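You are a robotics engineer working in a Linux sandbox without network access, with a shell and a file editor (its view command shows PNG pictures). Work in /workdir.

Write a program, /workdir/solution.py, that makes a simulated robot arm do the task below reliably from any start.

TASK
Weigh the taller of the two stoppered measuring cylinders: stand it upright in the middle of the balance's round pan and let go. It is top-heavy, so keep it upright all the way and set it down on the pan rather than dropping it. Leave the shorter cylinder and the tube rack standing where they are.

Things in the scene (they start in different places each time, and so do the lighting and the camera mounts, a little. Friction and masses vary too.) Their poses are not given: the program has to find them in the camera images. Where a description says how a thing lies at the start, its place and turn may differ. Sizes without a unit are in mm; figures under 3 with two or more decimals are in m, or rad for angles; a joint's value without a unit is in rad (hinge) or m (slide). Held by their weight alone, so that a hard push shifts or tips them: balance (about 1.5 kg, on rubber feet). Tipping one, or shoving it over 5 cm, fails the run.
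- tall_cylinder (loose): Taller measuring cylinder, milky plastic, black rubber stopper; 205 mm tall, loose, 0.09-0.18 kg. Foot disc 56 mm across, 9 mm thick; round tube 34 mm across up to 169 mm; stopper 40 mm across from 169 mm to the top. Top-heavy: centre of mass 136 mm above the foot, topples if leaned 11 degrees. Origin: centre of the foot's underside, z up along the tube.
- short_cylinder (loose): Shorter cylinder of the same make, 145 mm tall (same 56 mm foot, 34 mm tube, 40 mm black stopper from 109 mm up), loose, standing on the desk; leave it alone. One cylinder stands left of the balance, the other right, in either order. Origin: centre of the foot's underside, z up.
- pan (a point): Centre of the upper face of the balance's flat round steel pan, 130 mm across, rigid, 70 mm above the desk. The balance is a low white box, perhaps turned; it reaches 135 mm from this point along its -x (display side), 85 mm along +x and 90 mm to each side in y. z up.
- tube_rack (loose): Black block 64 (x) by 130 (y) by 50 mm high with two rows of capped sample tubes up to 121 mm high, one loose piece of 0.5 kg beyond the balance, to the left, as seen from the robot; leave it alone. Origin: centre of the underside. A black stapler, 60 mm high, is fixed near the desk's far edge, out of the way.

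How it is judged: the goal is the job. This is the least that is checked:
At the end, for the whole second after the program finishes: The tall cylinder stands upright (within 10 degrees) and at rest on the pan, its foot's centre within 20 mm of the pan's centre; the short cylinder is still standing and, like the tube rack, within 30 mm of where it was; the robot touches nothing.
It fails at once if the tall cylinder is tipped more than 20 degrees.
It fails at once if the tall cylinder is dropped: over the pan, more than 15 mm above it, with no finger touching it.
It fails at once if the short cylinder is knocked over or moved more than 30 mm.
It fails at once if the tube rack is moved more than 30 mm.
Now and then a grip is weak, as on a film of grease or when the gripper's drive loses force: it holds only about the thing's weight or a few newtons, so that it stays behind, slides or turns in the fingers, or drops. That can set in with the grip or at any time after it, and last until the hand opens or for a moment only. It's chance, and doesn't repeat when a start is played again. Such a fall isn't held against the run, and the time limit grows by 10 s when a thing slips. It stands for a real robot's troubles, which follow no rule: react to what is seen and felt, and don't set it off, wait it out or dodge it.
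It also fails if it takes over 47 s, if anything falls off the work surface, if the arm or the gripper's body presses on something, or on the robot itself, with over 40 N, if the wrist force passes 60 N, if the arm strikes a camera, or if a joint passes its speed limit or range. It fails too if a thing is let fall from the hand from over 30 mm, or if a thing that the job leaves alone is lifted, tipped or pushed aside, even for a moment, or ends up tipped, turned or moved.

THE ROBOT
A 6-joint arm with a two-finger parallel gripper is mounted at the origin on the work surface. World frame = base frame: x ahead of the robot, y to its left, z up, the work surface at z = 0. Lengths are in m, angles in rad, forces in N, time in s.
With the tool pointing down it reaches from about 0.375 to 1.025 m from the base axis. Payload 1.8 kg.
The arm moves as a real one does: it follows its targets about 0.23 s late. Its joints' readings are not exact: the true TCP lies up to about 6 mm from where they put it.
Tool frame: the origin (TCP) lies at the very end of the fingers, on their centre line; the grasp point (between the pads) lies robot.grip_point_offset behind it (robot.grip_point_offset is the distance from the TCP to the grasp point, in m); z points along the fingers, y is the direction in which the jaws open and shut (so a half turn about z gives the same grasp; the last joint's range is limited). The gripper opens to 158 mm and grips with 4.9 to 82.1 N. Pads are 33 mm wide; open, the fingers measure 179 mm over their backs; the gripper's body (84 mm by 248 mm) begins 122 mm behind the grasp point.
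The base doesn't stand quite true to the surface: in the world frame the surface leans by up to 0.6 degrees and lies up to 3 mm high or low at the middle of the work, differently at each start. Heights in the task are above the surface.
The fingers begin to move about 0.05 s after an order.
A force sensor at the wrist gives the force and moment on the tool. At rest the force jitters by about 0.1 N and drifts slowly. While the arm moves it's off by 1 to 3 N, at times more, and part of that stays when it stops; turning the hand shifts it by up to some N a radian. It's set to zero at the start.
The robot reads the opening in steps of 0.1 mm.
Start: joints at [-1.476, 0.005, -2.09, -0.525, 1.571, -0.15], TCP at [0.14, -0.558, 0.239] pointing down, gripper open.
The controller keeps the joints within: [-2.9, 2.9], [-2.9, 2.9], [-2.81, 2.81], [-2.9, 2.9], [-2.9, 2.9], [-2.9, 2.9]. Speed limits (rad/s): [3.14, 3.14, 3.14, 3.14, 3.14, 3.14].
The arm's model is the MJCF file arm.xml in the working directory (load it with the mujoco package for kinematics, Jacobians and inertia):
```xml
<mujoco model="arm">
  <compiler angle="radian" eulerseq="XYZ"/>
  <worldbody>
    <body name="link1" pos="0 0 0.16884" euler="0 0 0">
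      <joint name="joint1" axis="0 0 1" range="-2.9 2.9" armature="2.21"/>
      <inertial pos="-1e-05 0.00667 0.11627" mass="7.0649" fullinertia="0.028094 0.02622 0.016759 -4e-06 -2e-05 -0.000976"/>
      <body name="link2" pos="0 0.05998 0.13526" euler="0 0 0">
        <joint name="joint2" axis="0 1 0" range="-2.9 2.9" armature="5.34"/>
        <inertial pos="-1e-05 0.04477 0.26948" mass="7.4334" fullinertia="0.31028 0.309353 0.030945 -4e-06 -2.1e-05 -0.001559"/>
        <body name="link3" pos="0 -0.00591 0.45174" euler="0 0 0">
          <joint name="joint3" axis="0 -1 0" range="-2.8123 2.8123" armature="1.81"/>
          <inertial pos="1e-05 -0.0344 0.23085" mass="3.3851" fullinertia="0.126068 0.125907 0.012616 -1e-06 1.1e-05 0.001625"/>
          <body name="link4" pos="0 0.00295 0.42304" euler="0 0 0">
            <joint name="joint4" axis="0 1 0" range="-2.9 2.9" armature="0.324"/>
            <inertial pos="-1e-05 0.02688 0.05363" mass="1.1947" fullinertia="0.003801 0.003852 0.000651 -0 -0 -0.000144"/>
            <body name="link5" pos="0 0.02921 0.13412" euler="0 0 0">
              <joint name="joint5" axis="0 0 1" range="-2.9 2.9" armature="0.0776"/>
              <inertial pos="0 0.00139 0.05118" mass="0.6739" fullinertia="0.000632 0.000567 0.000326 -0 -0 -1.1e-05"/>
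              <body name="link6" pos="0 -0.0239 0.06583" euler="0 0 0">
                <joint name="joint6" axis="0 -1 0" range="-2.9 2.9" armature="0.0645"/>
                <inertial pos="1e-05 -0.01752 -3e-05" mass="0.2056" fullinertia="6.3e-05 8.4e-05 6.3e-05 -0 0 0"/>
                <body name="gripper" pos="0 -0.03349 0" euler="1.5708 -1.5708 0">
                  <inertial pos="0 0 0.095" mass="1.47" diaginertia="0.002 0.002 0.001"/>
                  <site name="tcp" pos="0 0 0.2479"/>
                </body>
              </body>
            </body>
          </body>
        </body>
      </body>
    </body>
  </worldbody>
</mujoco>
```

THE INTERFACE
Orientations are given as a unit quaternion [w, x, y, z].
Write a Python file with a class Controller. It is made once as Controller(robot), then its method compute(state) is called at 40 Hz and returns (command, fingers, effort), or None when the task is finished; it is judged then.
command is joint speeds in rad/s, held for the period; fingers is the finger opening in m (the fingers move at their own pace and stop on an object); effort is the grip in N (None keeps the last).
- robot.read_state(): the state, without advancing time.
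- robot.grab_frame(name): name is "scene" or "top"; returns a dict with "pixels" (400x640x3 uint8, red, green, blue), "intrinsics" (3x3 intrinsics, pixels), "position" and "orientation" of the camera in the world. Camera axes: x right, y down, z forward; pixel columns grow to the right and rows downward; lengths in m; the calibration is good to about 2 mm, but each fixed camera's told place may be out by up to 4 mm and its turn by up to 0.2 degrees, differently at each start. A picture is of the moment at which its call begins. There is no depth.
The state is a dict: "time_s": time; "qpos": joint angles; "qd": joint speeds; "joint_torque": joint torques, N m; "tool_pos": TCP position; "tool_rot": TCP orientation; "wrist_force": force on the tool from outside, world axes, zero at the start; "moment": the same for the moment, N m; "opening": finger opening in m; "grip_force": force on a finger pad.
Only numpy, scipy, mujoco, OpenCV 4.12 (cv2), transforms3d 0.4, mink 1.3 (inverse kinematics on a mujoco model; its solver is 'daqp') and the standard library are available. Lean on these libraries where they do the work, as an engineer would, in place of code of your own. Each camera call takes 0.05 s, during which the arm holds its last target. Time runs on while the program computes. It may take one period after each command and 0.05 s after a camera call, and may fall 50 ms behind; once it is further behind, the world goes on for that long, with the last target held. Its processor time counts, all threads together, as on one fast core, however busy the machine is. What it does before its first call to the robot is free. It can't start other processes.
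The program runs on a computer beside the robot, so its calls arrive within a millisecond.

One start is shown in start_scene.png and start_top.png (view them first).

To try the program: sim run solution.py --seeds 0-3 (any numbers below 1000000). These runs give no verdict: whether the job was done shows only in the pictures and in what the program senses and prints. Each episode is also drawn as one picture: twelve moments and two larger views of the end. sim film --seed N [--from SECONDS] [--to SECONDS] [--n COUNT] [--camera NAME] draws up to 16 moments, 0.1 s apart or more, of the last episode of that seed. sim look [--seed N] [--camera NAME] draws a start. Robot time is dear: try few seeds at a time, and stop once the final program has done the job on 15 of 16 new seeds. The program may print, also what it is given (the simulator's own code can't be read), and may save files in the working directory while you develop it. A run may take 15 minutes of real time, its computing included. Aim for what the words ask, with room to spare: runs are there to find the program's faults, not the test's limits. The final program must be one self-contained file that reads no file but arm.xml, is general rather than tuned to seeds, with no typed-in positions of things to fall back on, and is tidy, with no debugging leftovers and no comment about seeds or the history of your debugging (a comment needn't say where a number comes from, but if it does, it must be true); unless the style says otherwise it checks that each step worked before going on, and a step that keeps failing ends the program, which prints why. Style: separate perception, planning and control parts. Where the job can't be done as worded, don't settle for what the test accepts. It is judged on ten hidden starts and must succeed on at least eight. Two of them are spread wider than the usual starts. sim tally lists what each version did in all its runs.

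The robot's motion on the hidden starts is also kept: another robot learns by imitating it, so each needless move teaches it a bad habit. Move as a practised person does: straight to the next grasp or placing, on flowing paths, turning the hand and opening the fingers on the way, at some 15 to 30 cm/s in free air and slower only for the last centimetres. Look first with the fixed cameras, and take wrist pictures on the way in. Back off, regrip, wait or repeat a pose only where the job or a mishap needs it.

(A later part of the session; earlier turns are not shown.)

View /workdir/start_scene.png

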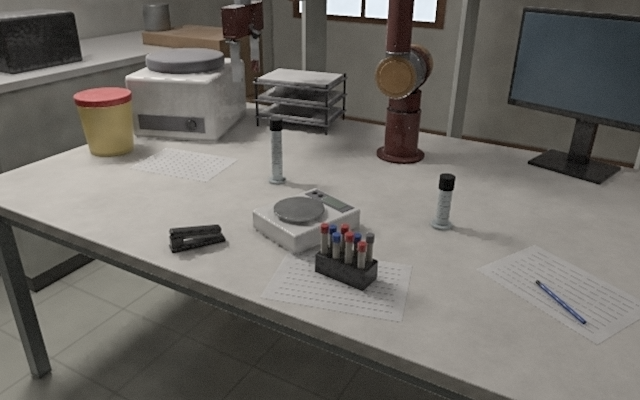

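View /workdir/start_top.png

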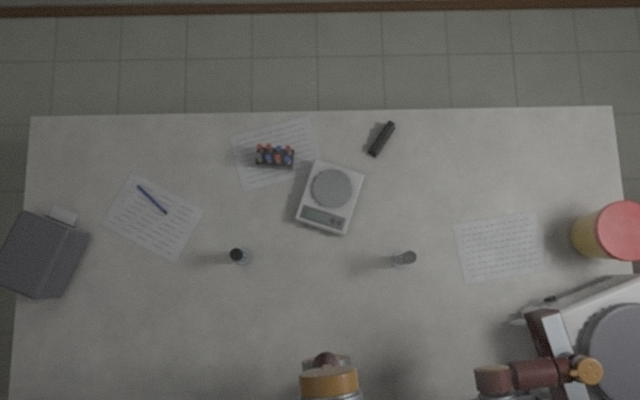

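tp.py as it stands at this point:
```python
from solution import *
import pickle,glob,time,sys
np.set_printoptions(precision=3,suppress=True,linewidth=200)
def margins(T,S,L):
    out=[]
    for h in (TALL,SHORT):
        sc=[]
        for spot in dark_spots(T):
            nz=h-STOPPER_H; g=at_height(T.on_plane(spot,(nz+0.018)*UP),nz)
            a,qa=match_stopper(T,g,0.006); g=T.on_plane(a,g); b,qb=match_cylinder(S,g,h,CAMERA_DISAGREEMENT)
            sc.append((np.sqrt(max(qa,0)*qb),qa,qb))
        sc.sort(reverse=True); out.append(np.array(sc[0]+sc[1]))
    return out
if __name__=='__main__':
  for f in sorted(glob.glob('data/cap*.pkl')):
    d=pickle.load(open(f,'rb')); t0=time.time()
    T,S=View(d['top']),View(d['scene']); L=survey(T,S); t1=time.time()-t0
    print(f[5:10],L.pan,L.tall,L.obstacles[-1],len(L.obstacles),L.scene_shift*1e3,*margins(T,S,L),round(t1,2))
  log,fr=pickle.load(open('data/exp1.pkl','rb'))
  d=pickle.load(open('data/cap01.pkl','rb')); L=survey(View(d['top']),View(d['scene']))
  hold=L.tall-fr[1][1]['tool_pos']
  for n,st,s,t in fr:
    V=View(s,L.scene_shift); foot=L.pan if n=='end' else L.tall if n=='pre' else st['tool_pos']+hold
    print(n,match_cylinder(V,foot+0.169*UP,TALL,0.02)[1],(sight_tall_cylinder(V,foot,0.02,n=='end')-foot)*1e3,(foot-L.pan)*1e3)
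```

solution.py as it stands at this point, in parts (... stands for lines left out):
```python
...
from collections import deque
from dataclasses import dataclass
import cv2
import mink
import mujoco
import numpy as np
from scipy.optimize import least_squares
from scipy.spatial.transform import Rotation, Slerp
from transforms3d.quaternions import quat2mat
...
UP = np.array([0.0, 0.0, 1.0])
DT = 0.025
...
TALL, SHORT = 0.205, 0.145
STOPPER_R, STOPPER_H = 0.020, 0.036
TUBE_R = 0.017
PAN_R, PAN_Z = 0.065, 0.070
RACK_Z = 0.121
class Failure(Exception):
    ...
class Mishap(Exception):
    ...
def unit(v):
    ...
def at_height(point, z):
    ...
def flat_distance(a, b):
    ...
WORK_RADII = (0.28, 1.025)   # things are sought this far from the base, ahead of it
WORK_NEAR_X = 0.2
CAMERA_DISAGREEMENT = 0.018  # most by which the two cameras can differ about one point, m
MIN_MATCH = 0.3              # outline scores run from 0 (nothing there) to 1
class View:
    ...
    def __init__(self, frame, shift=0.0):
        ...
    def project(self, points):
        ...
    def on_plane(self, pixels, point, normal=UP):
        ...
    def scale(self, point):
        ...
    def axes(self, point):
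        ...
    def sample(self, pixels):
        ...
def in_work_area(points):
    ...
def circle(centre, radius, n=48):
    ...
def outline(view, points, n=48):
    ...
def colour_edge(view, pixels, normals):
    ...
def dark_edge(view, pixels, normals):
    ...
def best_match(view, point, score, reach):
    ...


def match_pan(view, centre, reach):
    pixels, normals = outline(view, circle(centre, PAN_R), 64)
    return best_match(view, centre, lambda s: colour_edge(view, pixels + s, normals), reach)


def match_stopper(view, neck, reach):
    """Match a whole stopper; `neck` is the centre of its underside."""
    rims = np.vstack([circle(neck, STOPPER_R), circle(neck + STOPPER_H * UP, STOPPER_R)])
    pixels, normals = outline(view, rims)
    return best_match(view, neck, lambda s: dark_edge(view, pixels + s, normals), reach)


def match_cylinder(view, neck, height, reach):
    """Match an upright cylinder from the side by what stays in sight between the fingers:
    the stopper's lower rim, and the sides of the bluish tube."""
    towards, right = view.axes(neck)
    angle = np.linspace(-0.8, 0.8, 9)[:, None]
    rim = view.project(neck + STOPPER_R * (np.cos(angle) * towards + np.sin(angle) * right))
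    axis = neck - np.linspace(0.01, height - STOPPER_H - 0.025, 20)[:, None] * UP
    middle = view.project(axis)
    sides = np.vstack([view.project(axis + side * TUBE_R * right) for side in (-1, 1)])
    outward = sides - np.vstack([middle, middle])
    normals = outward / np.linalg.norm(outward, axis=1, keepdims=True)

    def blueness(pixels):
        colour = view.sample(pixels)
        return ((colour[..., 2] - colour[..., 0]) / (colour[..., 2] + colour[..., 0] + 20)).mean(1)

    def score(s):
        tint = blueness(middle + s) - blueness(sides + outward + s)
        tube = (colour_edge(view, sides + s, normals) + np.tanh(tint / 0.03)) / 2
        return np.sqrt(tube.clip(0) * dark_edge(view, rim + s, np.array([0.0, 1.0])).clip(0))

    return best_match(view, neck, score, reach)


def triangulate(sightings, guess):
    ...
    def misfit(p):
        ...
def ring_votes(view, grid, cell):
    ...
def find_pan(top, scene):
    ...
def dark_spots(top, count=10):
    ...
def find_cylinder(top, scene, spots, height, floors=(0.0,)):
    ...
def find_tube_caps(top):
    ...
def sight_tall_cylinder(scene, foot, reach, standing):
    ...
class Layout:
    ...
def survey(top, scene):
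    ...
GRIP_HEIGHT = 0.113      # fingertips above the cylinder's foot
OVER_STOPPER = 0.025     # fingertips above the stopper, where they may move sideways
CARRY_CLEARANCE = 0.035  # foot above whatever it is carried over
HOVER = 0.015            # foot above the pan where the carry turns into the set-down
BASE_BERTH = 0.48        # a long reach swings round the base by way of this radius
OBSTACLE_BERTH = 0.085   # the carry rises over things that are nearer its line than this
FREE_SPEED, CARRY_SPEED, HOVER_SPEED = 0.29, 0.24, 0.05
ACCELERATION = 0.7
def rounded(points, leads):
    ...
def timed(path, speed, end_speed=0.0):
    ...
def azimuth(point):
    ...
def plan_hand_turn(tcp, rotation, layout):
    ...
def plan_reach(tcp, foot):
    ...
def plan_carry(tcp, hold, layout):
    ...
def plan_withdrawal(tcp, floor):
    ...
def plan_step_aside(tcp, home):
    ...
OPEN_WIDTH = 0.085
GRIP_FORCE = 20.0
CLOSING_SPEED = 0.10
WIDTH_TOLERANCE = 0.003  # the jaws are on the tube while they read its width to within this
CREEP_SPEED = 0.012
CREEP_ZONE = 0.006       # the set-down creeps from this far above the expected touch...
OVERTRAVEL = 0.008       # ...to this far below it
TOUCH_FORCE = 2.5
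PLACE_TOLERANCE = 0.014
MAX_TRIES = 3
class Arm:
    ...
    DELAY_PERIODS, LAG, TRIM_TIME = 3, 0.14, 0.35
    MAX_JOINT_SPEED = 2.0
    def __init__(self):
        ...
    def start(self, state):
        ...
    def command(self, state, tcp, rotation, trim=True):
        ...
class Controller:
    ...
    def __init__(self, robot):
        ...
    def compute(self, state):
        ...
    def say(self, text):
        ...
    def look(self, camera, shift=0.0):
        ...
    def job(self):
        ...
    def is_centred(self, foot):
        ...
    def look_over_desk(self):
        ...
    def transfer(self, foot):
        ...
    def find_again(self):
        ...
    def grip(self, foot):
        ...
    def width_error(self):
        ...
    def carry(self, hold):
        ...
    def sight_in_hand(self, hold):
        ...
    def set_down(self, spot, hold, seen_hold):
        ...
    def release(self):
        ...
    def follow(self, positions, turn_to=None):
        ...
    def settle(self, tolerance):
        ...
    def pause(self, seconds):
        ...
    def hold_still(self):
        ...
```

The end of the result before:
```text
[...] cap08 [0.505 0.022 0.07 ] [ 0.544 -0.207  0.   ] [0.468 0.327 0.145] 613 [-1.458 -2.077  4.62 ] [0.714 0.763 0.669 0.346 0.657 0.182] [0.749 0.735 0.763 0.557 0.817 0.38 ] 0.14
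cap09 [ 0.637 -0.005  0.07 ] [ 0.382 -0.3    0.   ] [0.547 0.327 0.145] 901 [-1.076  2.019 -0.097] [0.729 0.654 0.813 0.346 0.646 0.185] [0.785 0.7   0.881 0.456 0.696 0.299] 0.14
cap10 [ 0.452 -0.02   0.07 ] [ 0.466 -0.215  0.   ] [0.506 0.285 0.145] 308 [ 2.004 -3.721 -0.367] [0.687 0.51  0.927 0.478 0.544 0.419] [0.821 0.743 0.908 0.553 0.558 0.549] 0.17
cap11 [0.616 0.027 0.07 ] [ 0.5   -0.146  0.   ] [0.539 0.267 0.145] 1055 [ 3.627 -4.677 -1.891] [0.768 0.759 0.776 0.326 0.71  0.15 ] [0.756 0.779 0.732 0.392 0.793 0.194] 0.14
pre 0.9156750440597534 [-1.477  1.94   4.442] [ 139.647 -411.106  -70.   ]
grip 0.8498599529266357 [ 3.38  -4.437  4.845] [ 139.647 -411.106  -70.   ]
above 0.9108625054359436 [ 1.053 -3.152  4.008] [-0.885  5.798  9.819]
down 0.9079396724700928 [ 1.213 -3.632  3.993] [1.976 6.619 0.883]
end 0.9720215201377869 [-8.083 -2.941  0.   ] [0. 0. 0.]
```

```bash
cd /workdir; python - <<'E'
s=open('solution.py').read()
s=s.replace('''    pixels, normals = outline(view, circle(centre, PAN_R), 64)
    return best_match(view, centre, lambda s: colour_edge(view, pixels + s, normals), reach)
''','''    """Match the edge of the pan's face, but for the part where its rim shows beside it."""
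    pixels, normals = outline(view, circle(centre, PAN_R), 64)
    clean = (view.on_plane(pixels, centre) - centre) @ unit(view.pos - centre) < 0.4 * PAN_R
    return best_match(view, centre, lambda s: colour_edge(view, pixels[clean] + s, normals[clean]), reach)
''')
s=s.replace('''        return ((colour[..., 2] - colour[..., 0]) / (colour[..., 2] + colour[..., 0] + 20)).mean(1)
''','''        return (colour[..., 2] - colour[..., 0]) / (colour[..., 2] + colour[..., 0] + 20)
''')
s=s.replace('''        tint = blueness(middle + s) - blueness(sides + outward + s)
        tube = (colour_edge(view, sides + s, normals) + np.tanh(tint / 0.03)) / 2
        return np.sqrt(tube.clip(0) * dark_edge(view, rim + s, np.array([0.0, 1.0])).clip(0))
''','''        tint = np.tanh((blueness(middle + s) - blueness(sides + outward + s)) / 0.03).mean(1)
        neck_edge = dark_edge(view, rim + s, np.array([0.0, 1.0]))
        return np.cbrt(tint.clip(0) * neck_edge.clip(0) * colour_edge(view, sides + s, normals))
''')
s=s.replace('''    middle = view.project(axis)
''','''    middle = np.tile(view.project(axis), (2, 1))
''').replace("sides - np.vstack([middle, middle])","sides - middle")
open('solution.py','w').write(s)
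E
python tp.py; cat > ov.py <<'E'
from solution import *
import pickle,glob
ims=[]
for f in sorted(glob.glob('data/cap*.pkl')):
    d=pickle.load(open(f,'rb')); T,S=View(d['top']),View(d['scene']); L=survey(T,S); V=View(d['scene'],L.scene_shift)
    c=V.project(L.pan).astype(int); k=7
    im=cv2.resize(np.ascontiguousarray(d['scene']['pixels'][c[1]-25:c[1]+25,c[0]-40:c[0]+40,::-1]),None,fx=k,fy=k,interpolation=cv2.INTER_CUBIC)
    for p in V.project(circle(L.pan,PAN_R,32)): cv2.circle(im,tuple(((p-c+[40,25]+.5)*k).astype(int).tolist()),2,(0,255,0),-1)
    ims.append(im)
cv2.imwrite('g.png',np.vstack([np.hstack(ims[i*3:i*3+3]) for i in range(4)]))
E
python ov.py
```

View /workdir/g.png

```text
cap00 [0.62 0.07 0.07] [0.522 0.374 0.   ] [ 0.576 -0.252  0.145] 1213 [ 3.479  1.93  -7.365] [0.786 0.758 0.815 0.455 0.513 0.404] [0.746 0.729 0.763 0.516 0.813 0.327] 0.18
cap01 [0.413 0.151 0.07 ] [ 0.559 -0.266  0.   ] [0.533 0.316 0.145] 954 [ 4.306 -1.044 -8.703] [0.799 0.744 0.858 0.362 0.676 0.193] [0.806 0.749 0.869 0.595 0.802 0.442] 0.16
cap02 [ 0.506 -0.027  0.07 ] [0.588 0.274 0.   ] [ 0.552 -0.254  0.145] 1008 [ 2.425  1.013 -5.801] [0.74  0.741 0.738 0.349 0.697 0.175] [0.765 0.762 0.769 0.516 0.798 0.334] 0.13
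cap03 [0.464 0.062 0.07 ] [ 0.402 -0.192  0.   ] [0.557 0.325 0.145] 1158 [ 0.118 -0.243 -0.032] [0.772 0.73  0.816 0.399 0.713 0.223] [0.819 0.788 0.852 0.578 0.787 0.425] 0.11
cap04 [ 0.426 -0.059  0.07 ] [0.544 0.163 0.   ] [ 0.581 -0.235  0.145] 532 [ 0.955  2.17  -4.23 ] [0.634 0.575 0.698 0.248 0.592 0.104] [0.738 0.648 0.841 0.462 0.609 0.35 ] 0.1
cap05 [ 0.525 -0.004  0.07 ] [0.482 0.293 0.   ] [ 0.612 -0.322  0.145] 580 [-0.79  -1.022  2.649] [0.722 0.677 0.769 0.532 0.691 0.41 ] [0.774 0.776 0.773 0.551 0.735 0.413] 0.11
cap06 [ 0.564 -0.002  0.07 ] [ 0.663 -0.184  0.   ] [0.577 0.268 0.145] 1130 [-0.417  0.362  0.423] [0.787 0.689 0.898 0.457 0.446 0.467] [0.836 0.76  0.921 0.539 0.747 0.39 ] 0.12
cap07 [ 0.633 -0.107  0.07 ] [0.494 0.209 0.   ] [ 0.459 -0.273  0.145] 834 [-0.58  -1.647  2.922] [0.808 0.737 0.887 0.625 0.664 0.587] [0.827 0.743 0.922 0.52  0.791 0.342] 0.13
cap08 [0.503 0.023 0.07 ] [ 0.544 -0.207  0.   ] [0.468 0.327 0.145] 613 [ 0.949 -2.258  0.302] [0.72  0.763 0.679 0.404 0.657 0.248] [0.734 0.735 0.734 0.621 0.817 0.472] 0.12
cap09 [ 0.637 -0.005  0.07 ] [ 0.381 -0.3    0.   ] [0.547 0.327 0.145] 901 [-0.441  2.083 -1.26 ] [0.709 0.654 0.768 0.41  0.646 0.26 ] [0.771 0.7   0.849 0.52  0.696 0.388] 0.12
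cap10 [ 0.452 -0.02   0.07 ] [ 0.466 -0.215  0.   ] [0.506 0.285 0.145] 308 [ 2.004 -3.721 -0.367] [0.679 0.51  0.905 0.412 0.544 0.312] [0.81  0.743 0.883 0.519 0.558 0.482] 0.13
cap11 [0.618 0.027 0.07 ] [ 0.5   -0.146  0.   ] [0.539 0.267 0.145] 1055 [ 2.189 -4.907  0.837] [0.749 0.759 0.739 0.404 0.71  0.23 ] [0.742 0.779 0.707 0.479 0.793 0.289] 0.12
pre 0.8860487937927246 [ 4.572 -6.094 -9.893] [ 146.476 -417.693  -70.   ]
grip 0.8104034066200256 [  9.117 -12.153 -10.674] [ 146.476 -417.693  -70.   ]
above 0.8942806720733643 [  3.843 -11.766 -10.137] [ 5.943 -0.79   9.819]
down 0.883276641368866 [  3.836 -11.742 -10.72 ] [8.805 0.031 0.883]
end 0.938945472240448 [47.596 -1.608  0.   ] [0. 0. 0.]
```

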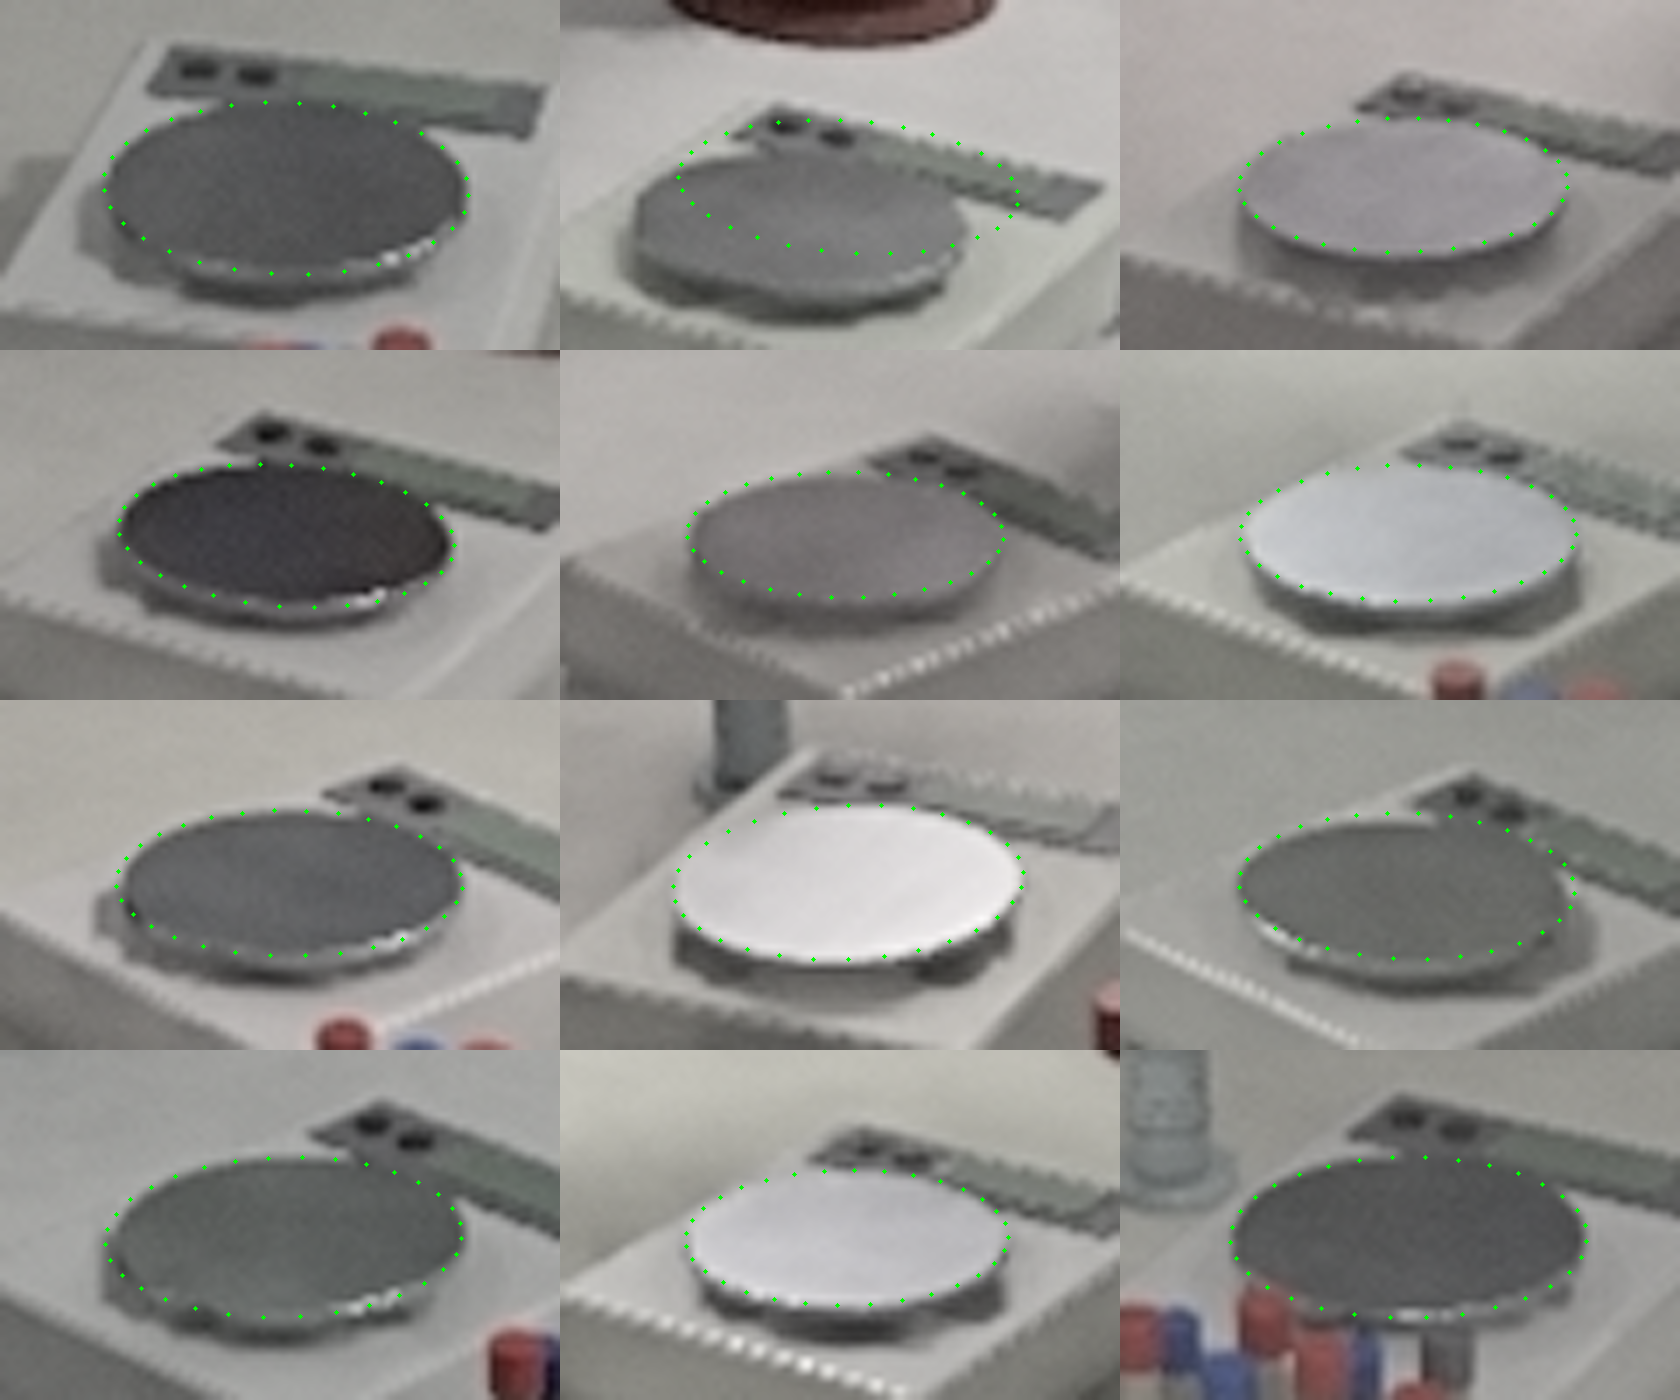

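```bash
cd /workdir; python - <<'E'
s=open('solution.py').read()
a=s.index('    """Match the edge of the pan\'s face'); b=s.index('def match_stopper')
s=s[:a]+'''    """Match the pan's face: an edge all round, and an even colour within it."""
    pixels, normals = outline(view, circle(centre, PAN_R), 64)

    def score(s):
        return (colour_edge(view, pixels + s, normals)
                - colour_edge(view, pixels + s - 2.5 * normals, normals) / 2)

    return best_match(view, centre, score, reach)


'''+s[b:]
open('solution.py','w').write(s)
E
python tp.py; python ov.py
```

View /workdir/g.png

```text
cap00 [0.62 0.07 0.07] [0.522 0.374 0.   ] [ 0.576 -0.252  0.145] 1213 [ 2.956  1.64  -6.255] [0.786 0.758 0.815 0.455 0.513 0.404] [0.746 0.729 0.763 0.516 0.813 0.327] 0.21
cap01 [0.419 0.144 0.07 ] [ 0.559 -0.266  0.   ] [0.533 0.316 0.145] 954 [-3.754  5.922  3.88 ] [0.799 0.744 0.858 0.362 0.676 0.193] [0.806 0.749 0.869 0.595 0.802 0.442] 0.19
cap02 [ 0.506 -0.028  0.07 ] [0.588 0.274 0.   ] [ 0.552 -0.254  0.145] 1008 [ 2.12   1.161 -5.361] [0.74  0.741 0.738 0.349 0.697 0.175] [0.765 0.762 0.769 0.516 0.798 0.334] 0.18
cap03 [0.464 0.061 0.07 ] [ 0.402 -0.192  0.   ] [0.557 0.325 0.145] 1158 [ 0.414  0.534 -1.26 ] [0.772 0.73  0.816 0.399 0.713 0.223] [0.819 0.788 0.852 0.578 0.787 0.425] 0.15
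cap04 [ 0.419 -0.066  0.07 ] [0.544 0.163 0.   ] [ 0.581 -0.235  0.145] 532 [ 0.448 -1.737  0.922] [0.634 0.575 0.698 0.248 0.592 0.104] [0.738 0.648 0.841 0.462 0.609 0.35 ] 0.15
cap05 [ 0.525 -0.004  0.07 ] [0.482 0.293 0.   ] [ 0.612 -0.322  0.145] 580 [-1.133 -1.2    3.53 ] [0.722 0.677 0.769 0.532 0.691 0.41 ] [0.774 0.776 0.773 0.551 0.735 0.413] 0.16
cap06 [ 0.564 -0.003  0.07 ] [ 0.663 -0.184  0.   ] [0.577 0.268 0.145] 1130 [-0.376  0.691  0.007] [0.787 0.689 0.898 0.457 0.446 0.467] [0.836 0.76  0.921 0.539 0.747 0.39 ] 0.17
cap07 [ 0.633 -0.108  0.07 ] [0.494 0.209 0.   ] [ 0.459 -0.273  0.145] 834 [-1.042 -1.658  3.712] [0.808 0.737 0.887 0.625 0.664 0.587] [0.827 0.743 0.922 0.52  0.791 0.342] 0.19
cap08 [0.505 0.022 0.07 ] [ 0.544 -0.207  0.   ] [0.468 0.327 0.145] 613 [-0.85  -2.353  3.744] [0.72  0.763 0.679 0.404 0.657 0.248] [0.734 0.735 0.734 0.621 0.817 0.472] 0.18
cap09 [ 0.637 -0.005  0.07 ] [ 0.381 -0.3    0.   ] [0.547 0.327 0.145] 901 [-0.426  1.217 -0.445] [0.709 0.654 0.768 0.41  0.646 0.26 ] [0.771 0.7   0.849 0.52  0.696 0.388] 0.16
cap10 [ 0.445 -0.02   0.07 ] [ 0.466 -0.215  0.   ] [0.506 0.285 0.145] 308 [-0.274 -2.342  2.771] [0.679 0.51  0.905 0.412 0.544 0.312] [0.81  0.743 0.883 0.519 0.558 0.482] 0.19
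cap11 [0.618 0.027 0.07 ] [ 0.5   -0.146  0.   ] [0.539 0.267 0.145] 1055 [ 2.873 -4.516 -0.721] [0.749 0.759 0.739 0.404 0.71  0.23 ] [0.742 0.779 0.707 0.479 0.793 0.289] 0.17
pre 0.886442244052887 [-1.758  2.306  3.278] [ 140.385 -410.466  -70.   ]
grip 0.8088028430938721 [ 3.127 -4.103  3.114] [ 140.385 -410.466  -70.   ]
above 0.8973232507705688 [ 1.042 -3.115  3.486] [-0.148  6.437  9.819]
down 0.8845218420028687 [ 1.031 -3.082  2.974] [2.714 7.258 0.883]
end 0.9424786567687988 [-5.355 -0.867  0.   ] [0. 0. 0.]
```

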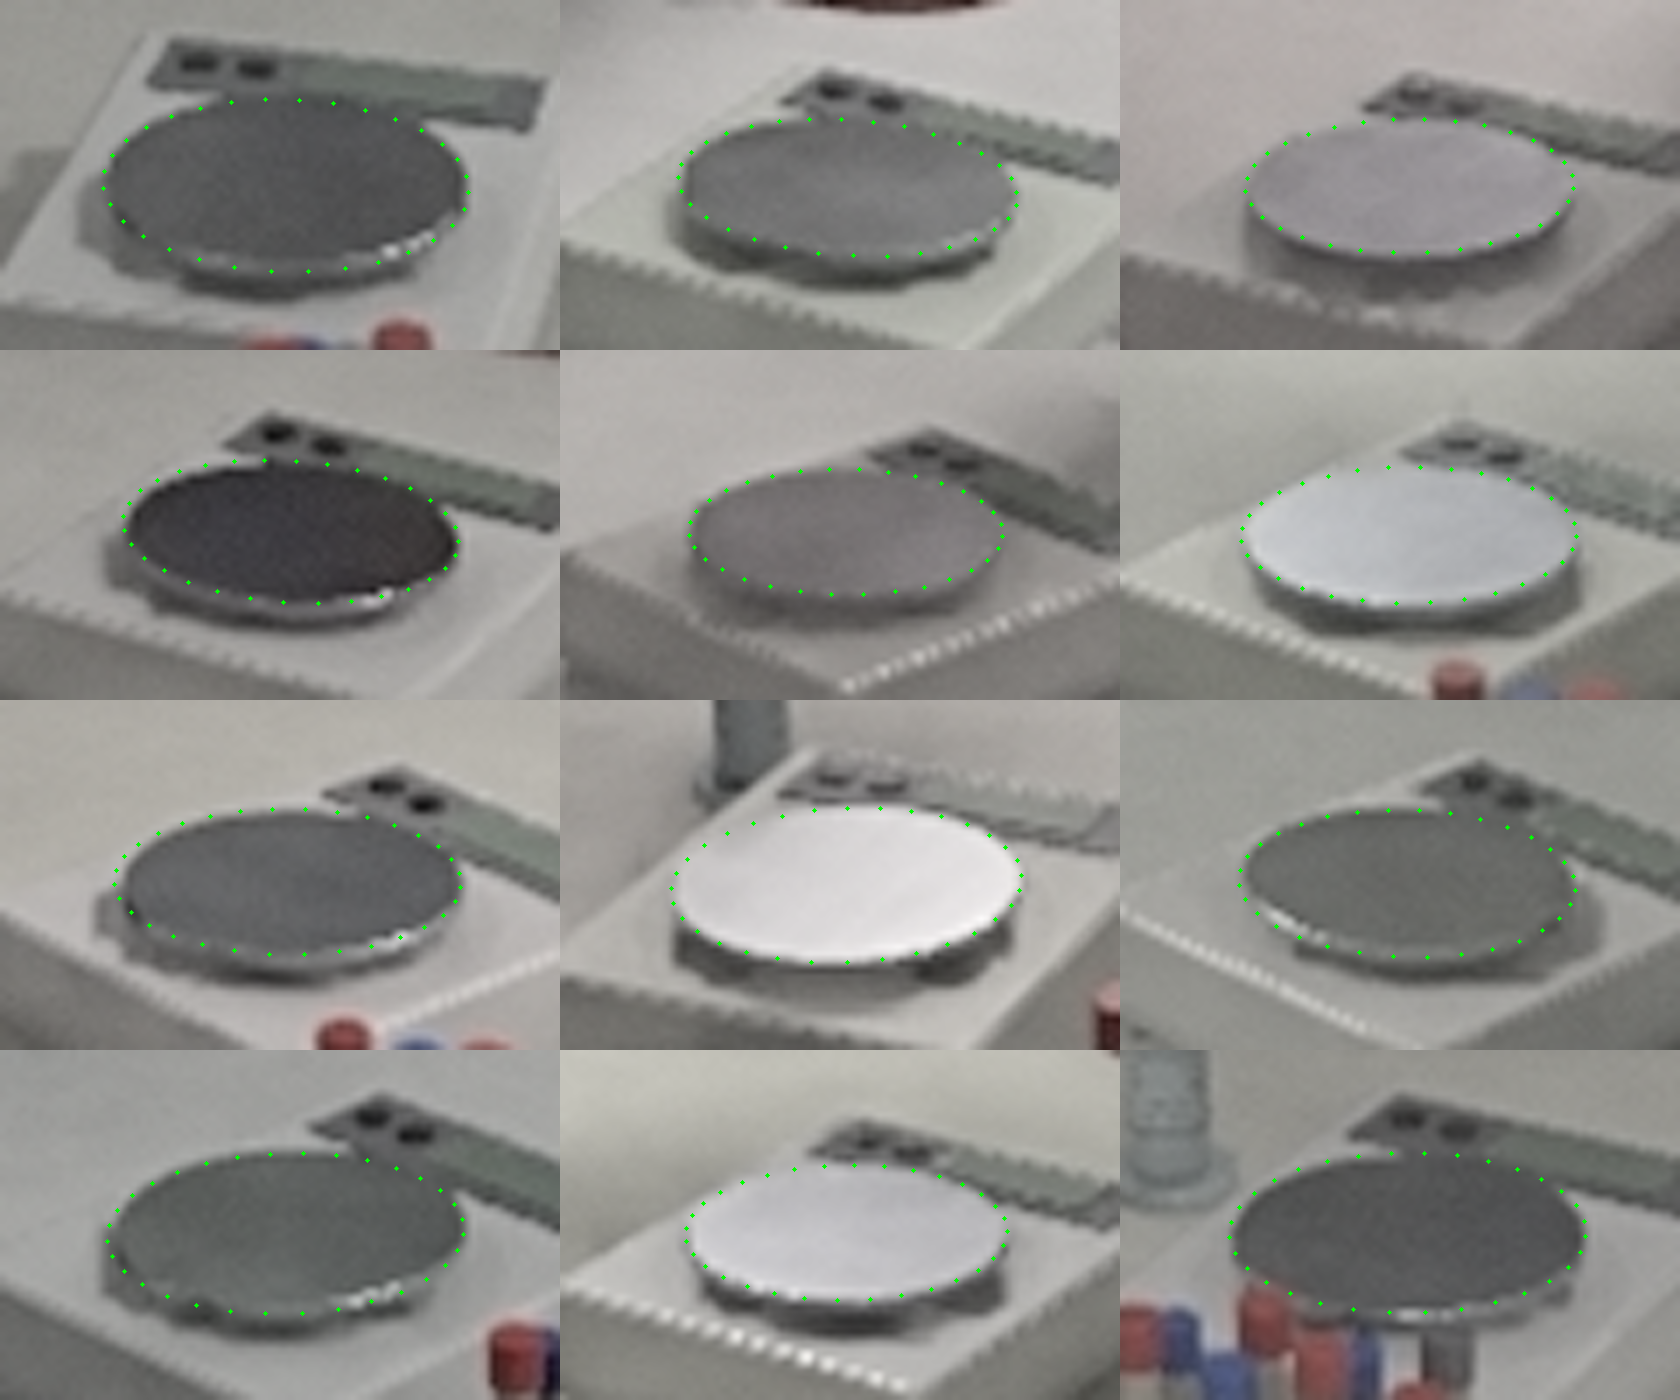

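```bash
cd /workdir; (for s in $(seq 24 99); do for c in scene top; do p=$(sim look --seed $s --camera $c | awk '{print $2}'); mv $p looks/${c}_$s.png; done; done) 2>&1 | tail -3; ls looks | wc -l
cat > tq.py <<'E'
from solution import *
import pickle,glob
np.set_printoptions(precision=2,suppress=True,linewidth=200)
for f in sorted(glob.glob('data/cap*.pkl')):
    d=pickle.load(open(f,'rb')); T,S=View(d['top']),View(d['scene'])
    a=cv2.imread('looks/top_0.png')[...,::-1]
    if f.endswith('00.pkl'): print('look vs frame',np.abs(a.astype(int)-d['top']['pixels']).mean())
    for h in (TALL,SHORT):
        sc=[]
        for spot in dark_spots(T):
            nz=h-STOPPER_H; g=at_height(T.on_plane(spot,(nz+0.018)*UP),nz)
            a,qa=match_stopper(T,g,0.006); g=T.on_plane(a,g); b,qb=match_cylinder(S,g,h,CAMERA_DISAGREEMENT)
            sc.append((np.sqrt(max(qa,0)*qb),qa,qb,*g[:2]))
        sc.sort(reverse=True); print(f[5:10],h,*[np.array(x) for x in sc[:3]])
E
python tq.py
```

```text
200
look vs frame 2.185
cap00 0.205 [0.79 0.76 0.81 0.53 0.38] [0.46 0.51 0.4  0.75 0.15] [ 0.36  0.66  0.2   0.57 -0.24]
cap00 0.145 [ 0.75  0.73  0.76  0.58 -0.25] [0.52 0.81 0.33 0.53 0.39] [0.42 0.5  0.36 0.77 0.15]
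cap01 0.205 [ 0.8   0.74  0.86  0.56 -0.26] [0.36 0.68 0.19 0.52 0.31] [0.35 0.55 0.22 0.7  0.09]
cap01 0.145 [0.81 0.75 0.87 0.53 0.32] [ 0.6   0.8   0.44  0.56 -0.27] [0.44 0.56 0.35 0.71 0.09]
cap02 0.205 [0.74 0.74 0.74 0.59 0.27] [ 0.35  0.7   0.17  0.55 -0.24] [ 0.27  0.47  0.15  0.39 -0.07]
cap02 0.145 [ 0.77  0.76  0.77  0.55 -0.25] [0.52 0.8  0.33 0.6  0.29] [ 0.22  0.21  0.22  0.36 -1.  ]
cap03 0.205 [ 0.77  0.73  0.82  0.4  -0.19] [0.4  0.71 0.22 0.55 0.31] [0.31 0.45 0.22 0.36 0.02]
cap03 0.145 [0.82 0.79 0.85 0.56 0.33] [ 0.58  0.79  0.42  0.4  -0.2 ] [0.31 0.44 0.21 0.36 0.02]
cap04 0.205 [0.63 0.58 0.7  0.55 0.16] [ 0.25  0.59  0.1   0.57 -0.23] [ 0.16  0.18  0.13  0.28 -0.67]
cap04 0.145 [ 0.74  0.65  0.84  0.58 -0.23] [0.46 0.61 0.35 0.55 0.17] [ 0.18  0.22  0.15  0.29 -0.7 ]
cap05 0.205 [0.72 0.68 0.77 0.48 0.29] [ 0.53  0.69  0.41  0.6  -0.31] [ 0.27  0.41  0.18  0.41 -0.02]
cap05 0.145 [ 0.77  0.78  0.77  0.61 -0.32] [0.55 0.74 0.41 0.49 0.3 ] [ 0.19  0.19  0.2   0.27 -0.69]
cap06 0.205 [ 0.79  0.69  0.9   0.67 -0.19] [0.46 0.45 0.47 0.72 0.11] [0.38 0.69 0.21 0.57 0.26]
cap06 0.145 [0.84 0.76 0.92 0.58 0.27] [ 0.54  0.75  0.39  0.68 -0.19] [0.5  0.47 0.53 0.74 0.11]
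cap07 0.205 [0.81 0.74 0.89 0.49 0.21] [ 0.62  0.66  0.59  0.45 -0.26] [ 0.17  0.1   0.29  0.35 -0.95]
cap07 0.145 [ 0.83  0.74  0.92  0.46 -0.27] [0.52 0.79 0.34 0.5  0.22] [ 0.19  0.21  0.18  0.28 -0.69]
cap08 0.205 [ 0.72  0.76  0.68  0.54 -0.21] [0.4  0.66 0.25 0.46 0.32] [0.23 0.48 0.12 0.39 0.01]
cap08 0.145 [0.73 0.74 0.73 0.47 0.33] [ 0.62  0.82  0.47  0.55 -0.21] [ 0.32  0.3   0.34  0.37 -1.  ]
cap09 0.205 [ 0.71  0.65  0.77  0.38 -0.3 ] [0.41 0.65 0.26 0.54 0.31] [ 0.21  0.41  0.11  0.51 -0.03]
cap09 0.145 [0.77 0.7  0.85 0.55 0.33] [ 0.52  0.7   0.39  0.38 -0.31] [ 0.2   0.4   0.1   0.52 -0.03]
cap10 0.205 [ 0.68  0.51  0.9   0.47 -0.22] [0.41 0.54 0.31 0.71 0.04] [0.38 0.67 0.22 0.5  0.27]
cap10 0.145 [0.81 0.74 0.88 0.51 0.28] [0.52 0.56 0.48 0.73 0.04] [ 0.49  0.54  0.45  0.47 -0.23]
cap11 0.205 [ 0.75  0.76  0.74  0.5  -0.15] [0.4  0.71 0.23 0.53 0.25] [ 0.17  0.47  0.06  0.5  -0.02]
cap11 0.145 [0.74 0.78 0.71 0.54 0.26] [ 0.48  0.79  0.29  0.51 -0.15] [ 0.21  0.47  0.09  0.5  -0.02]
```

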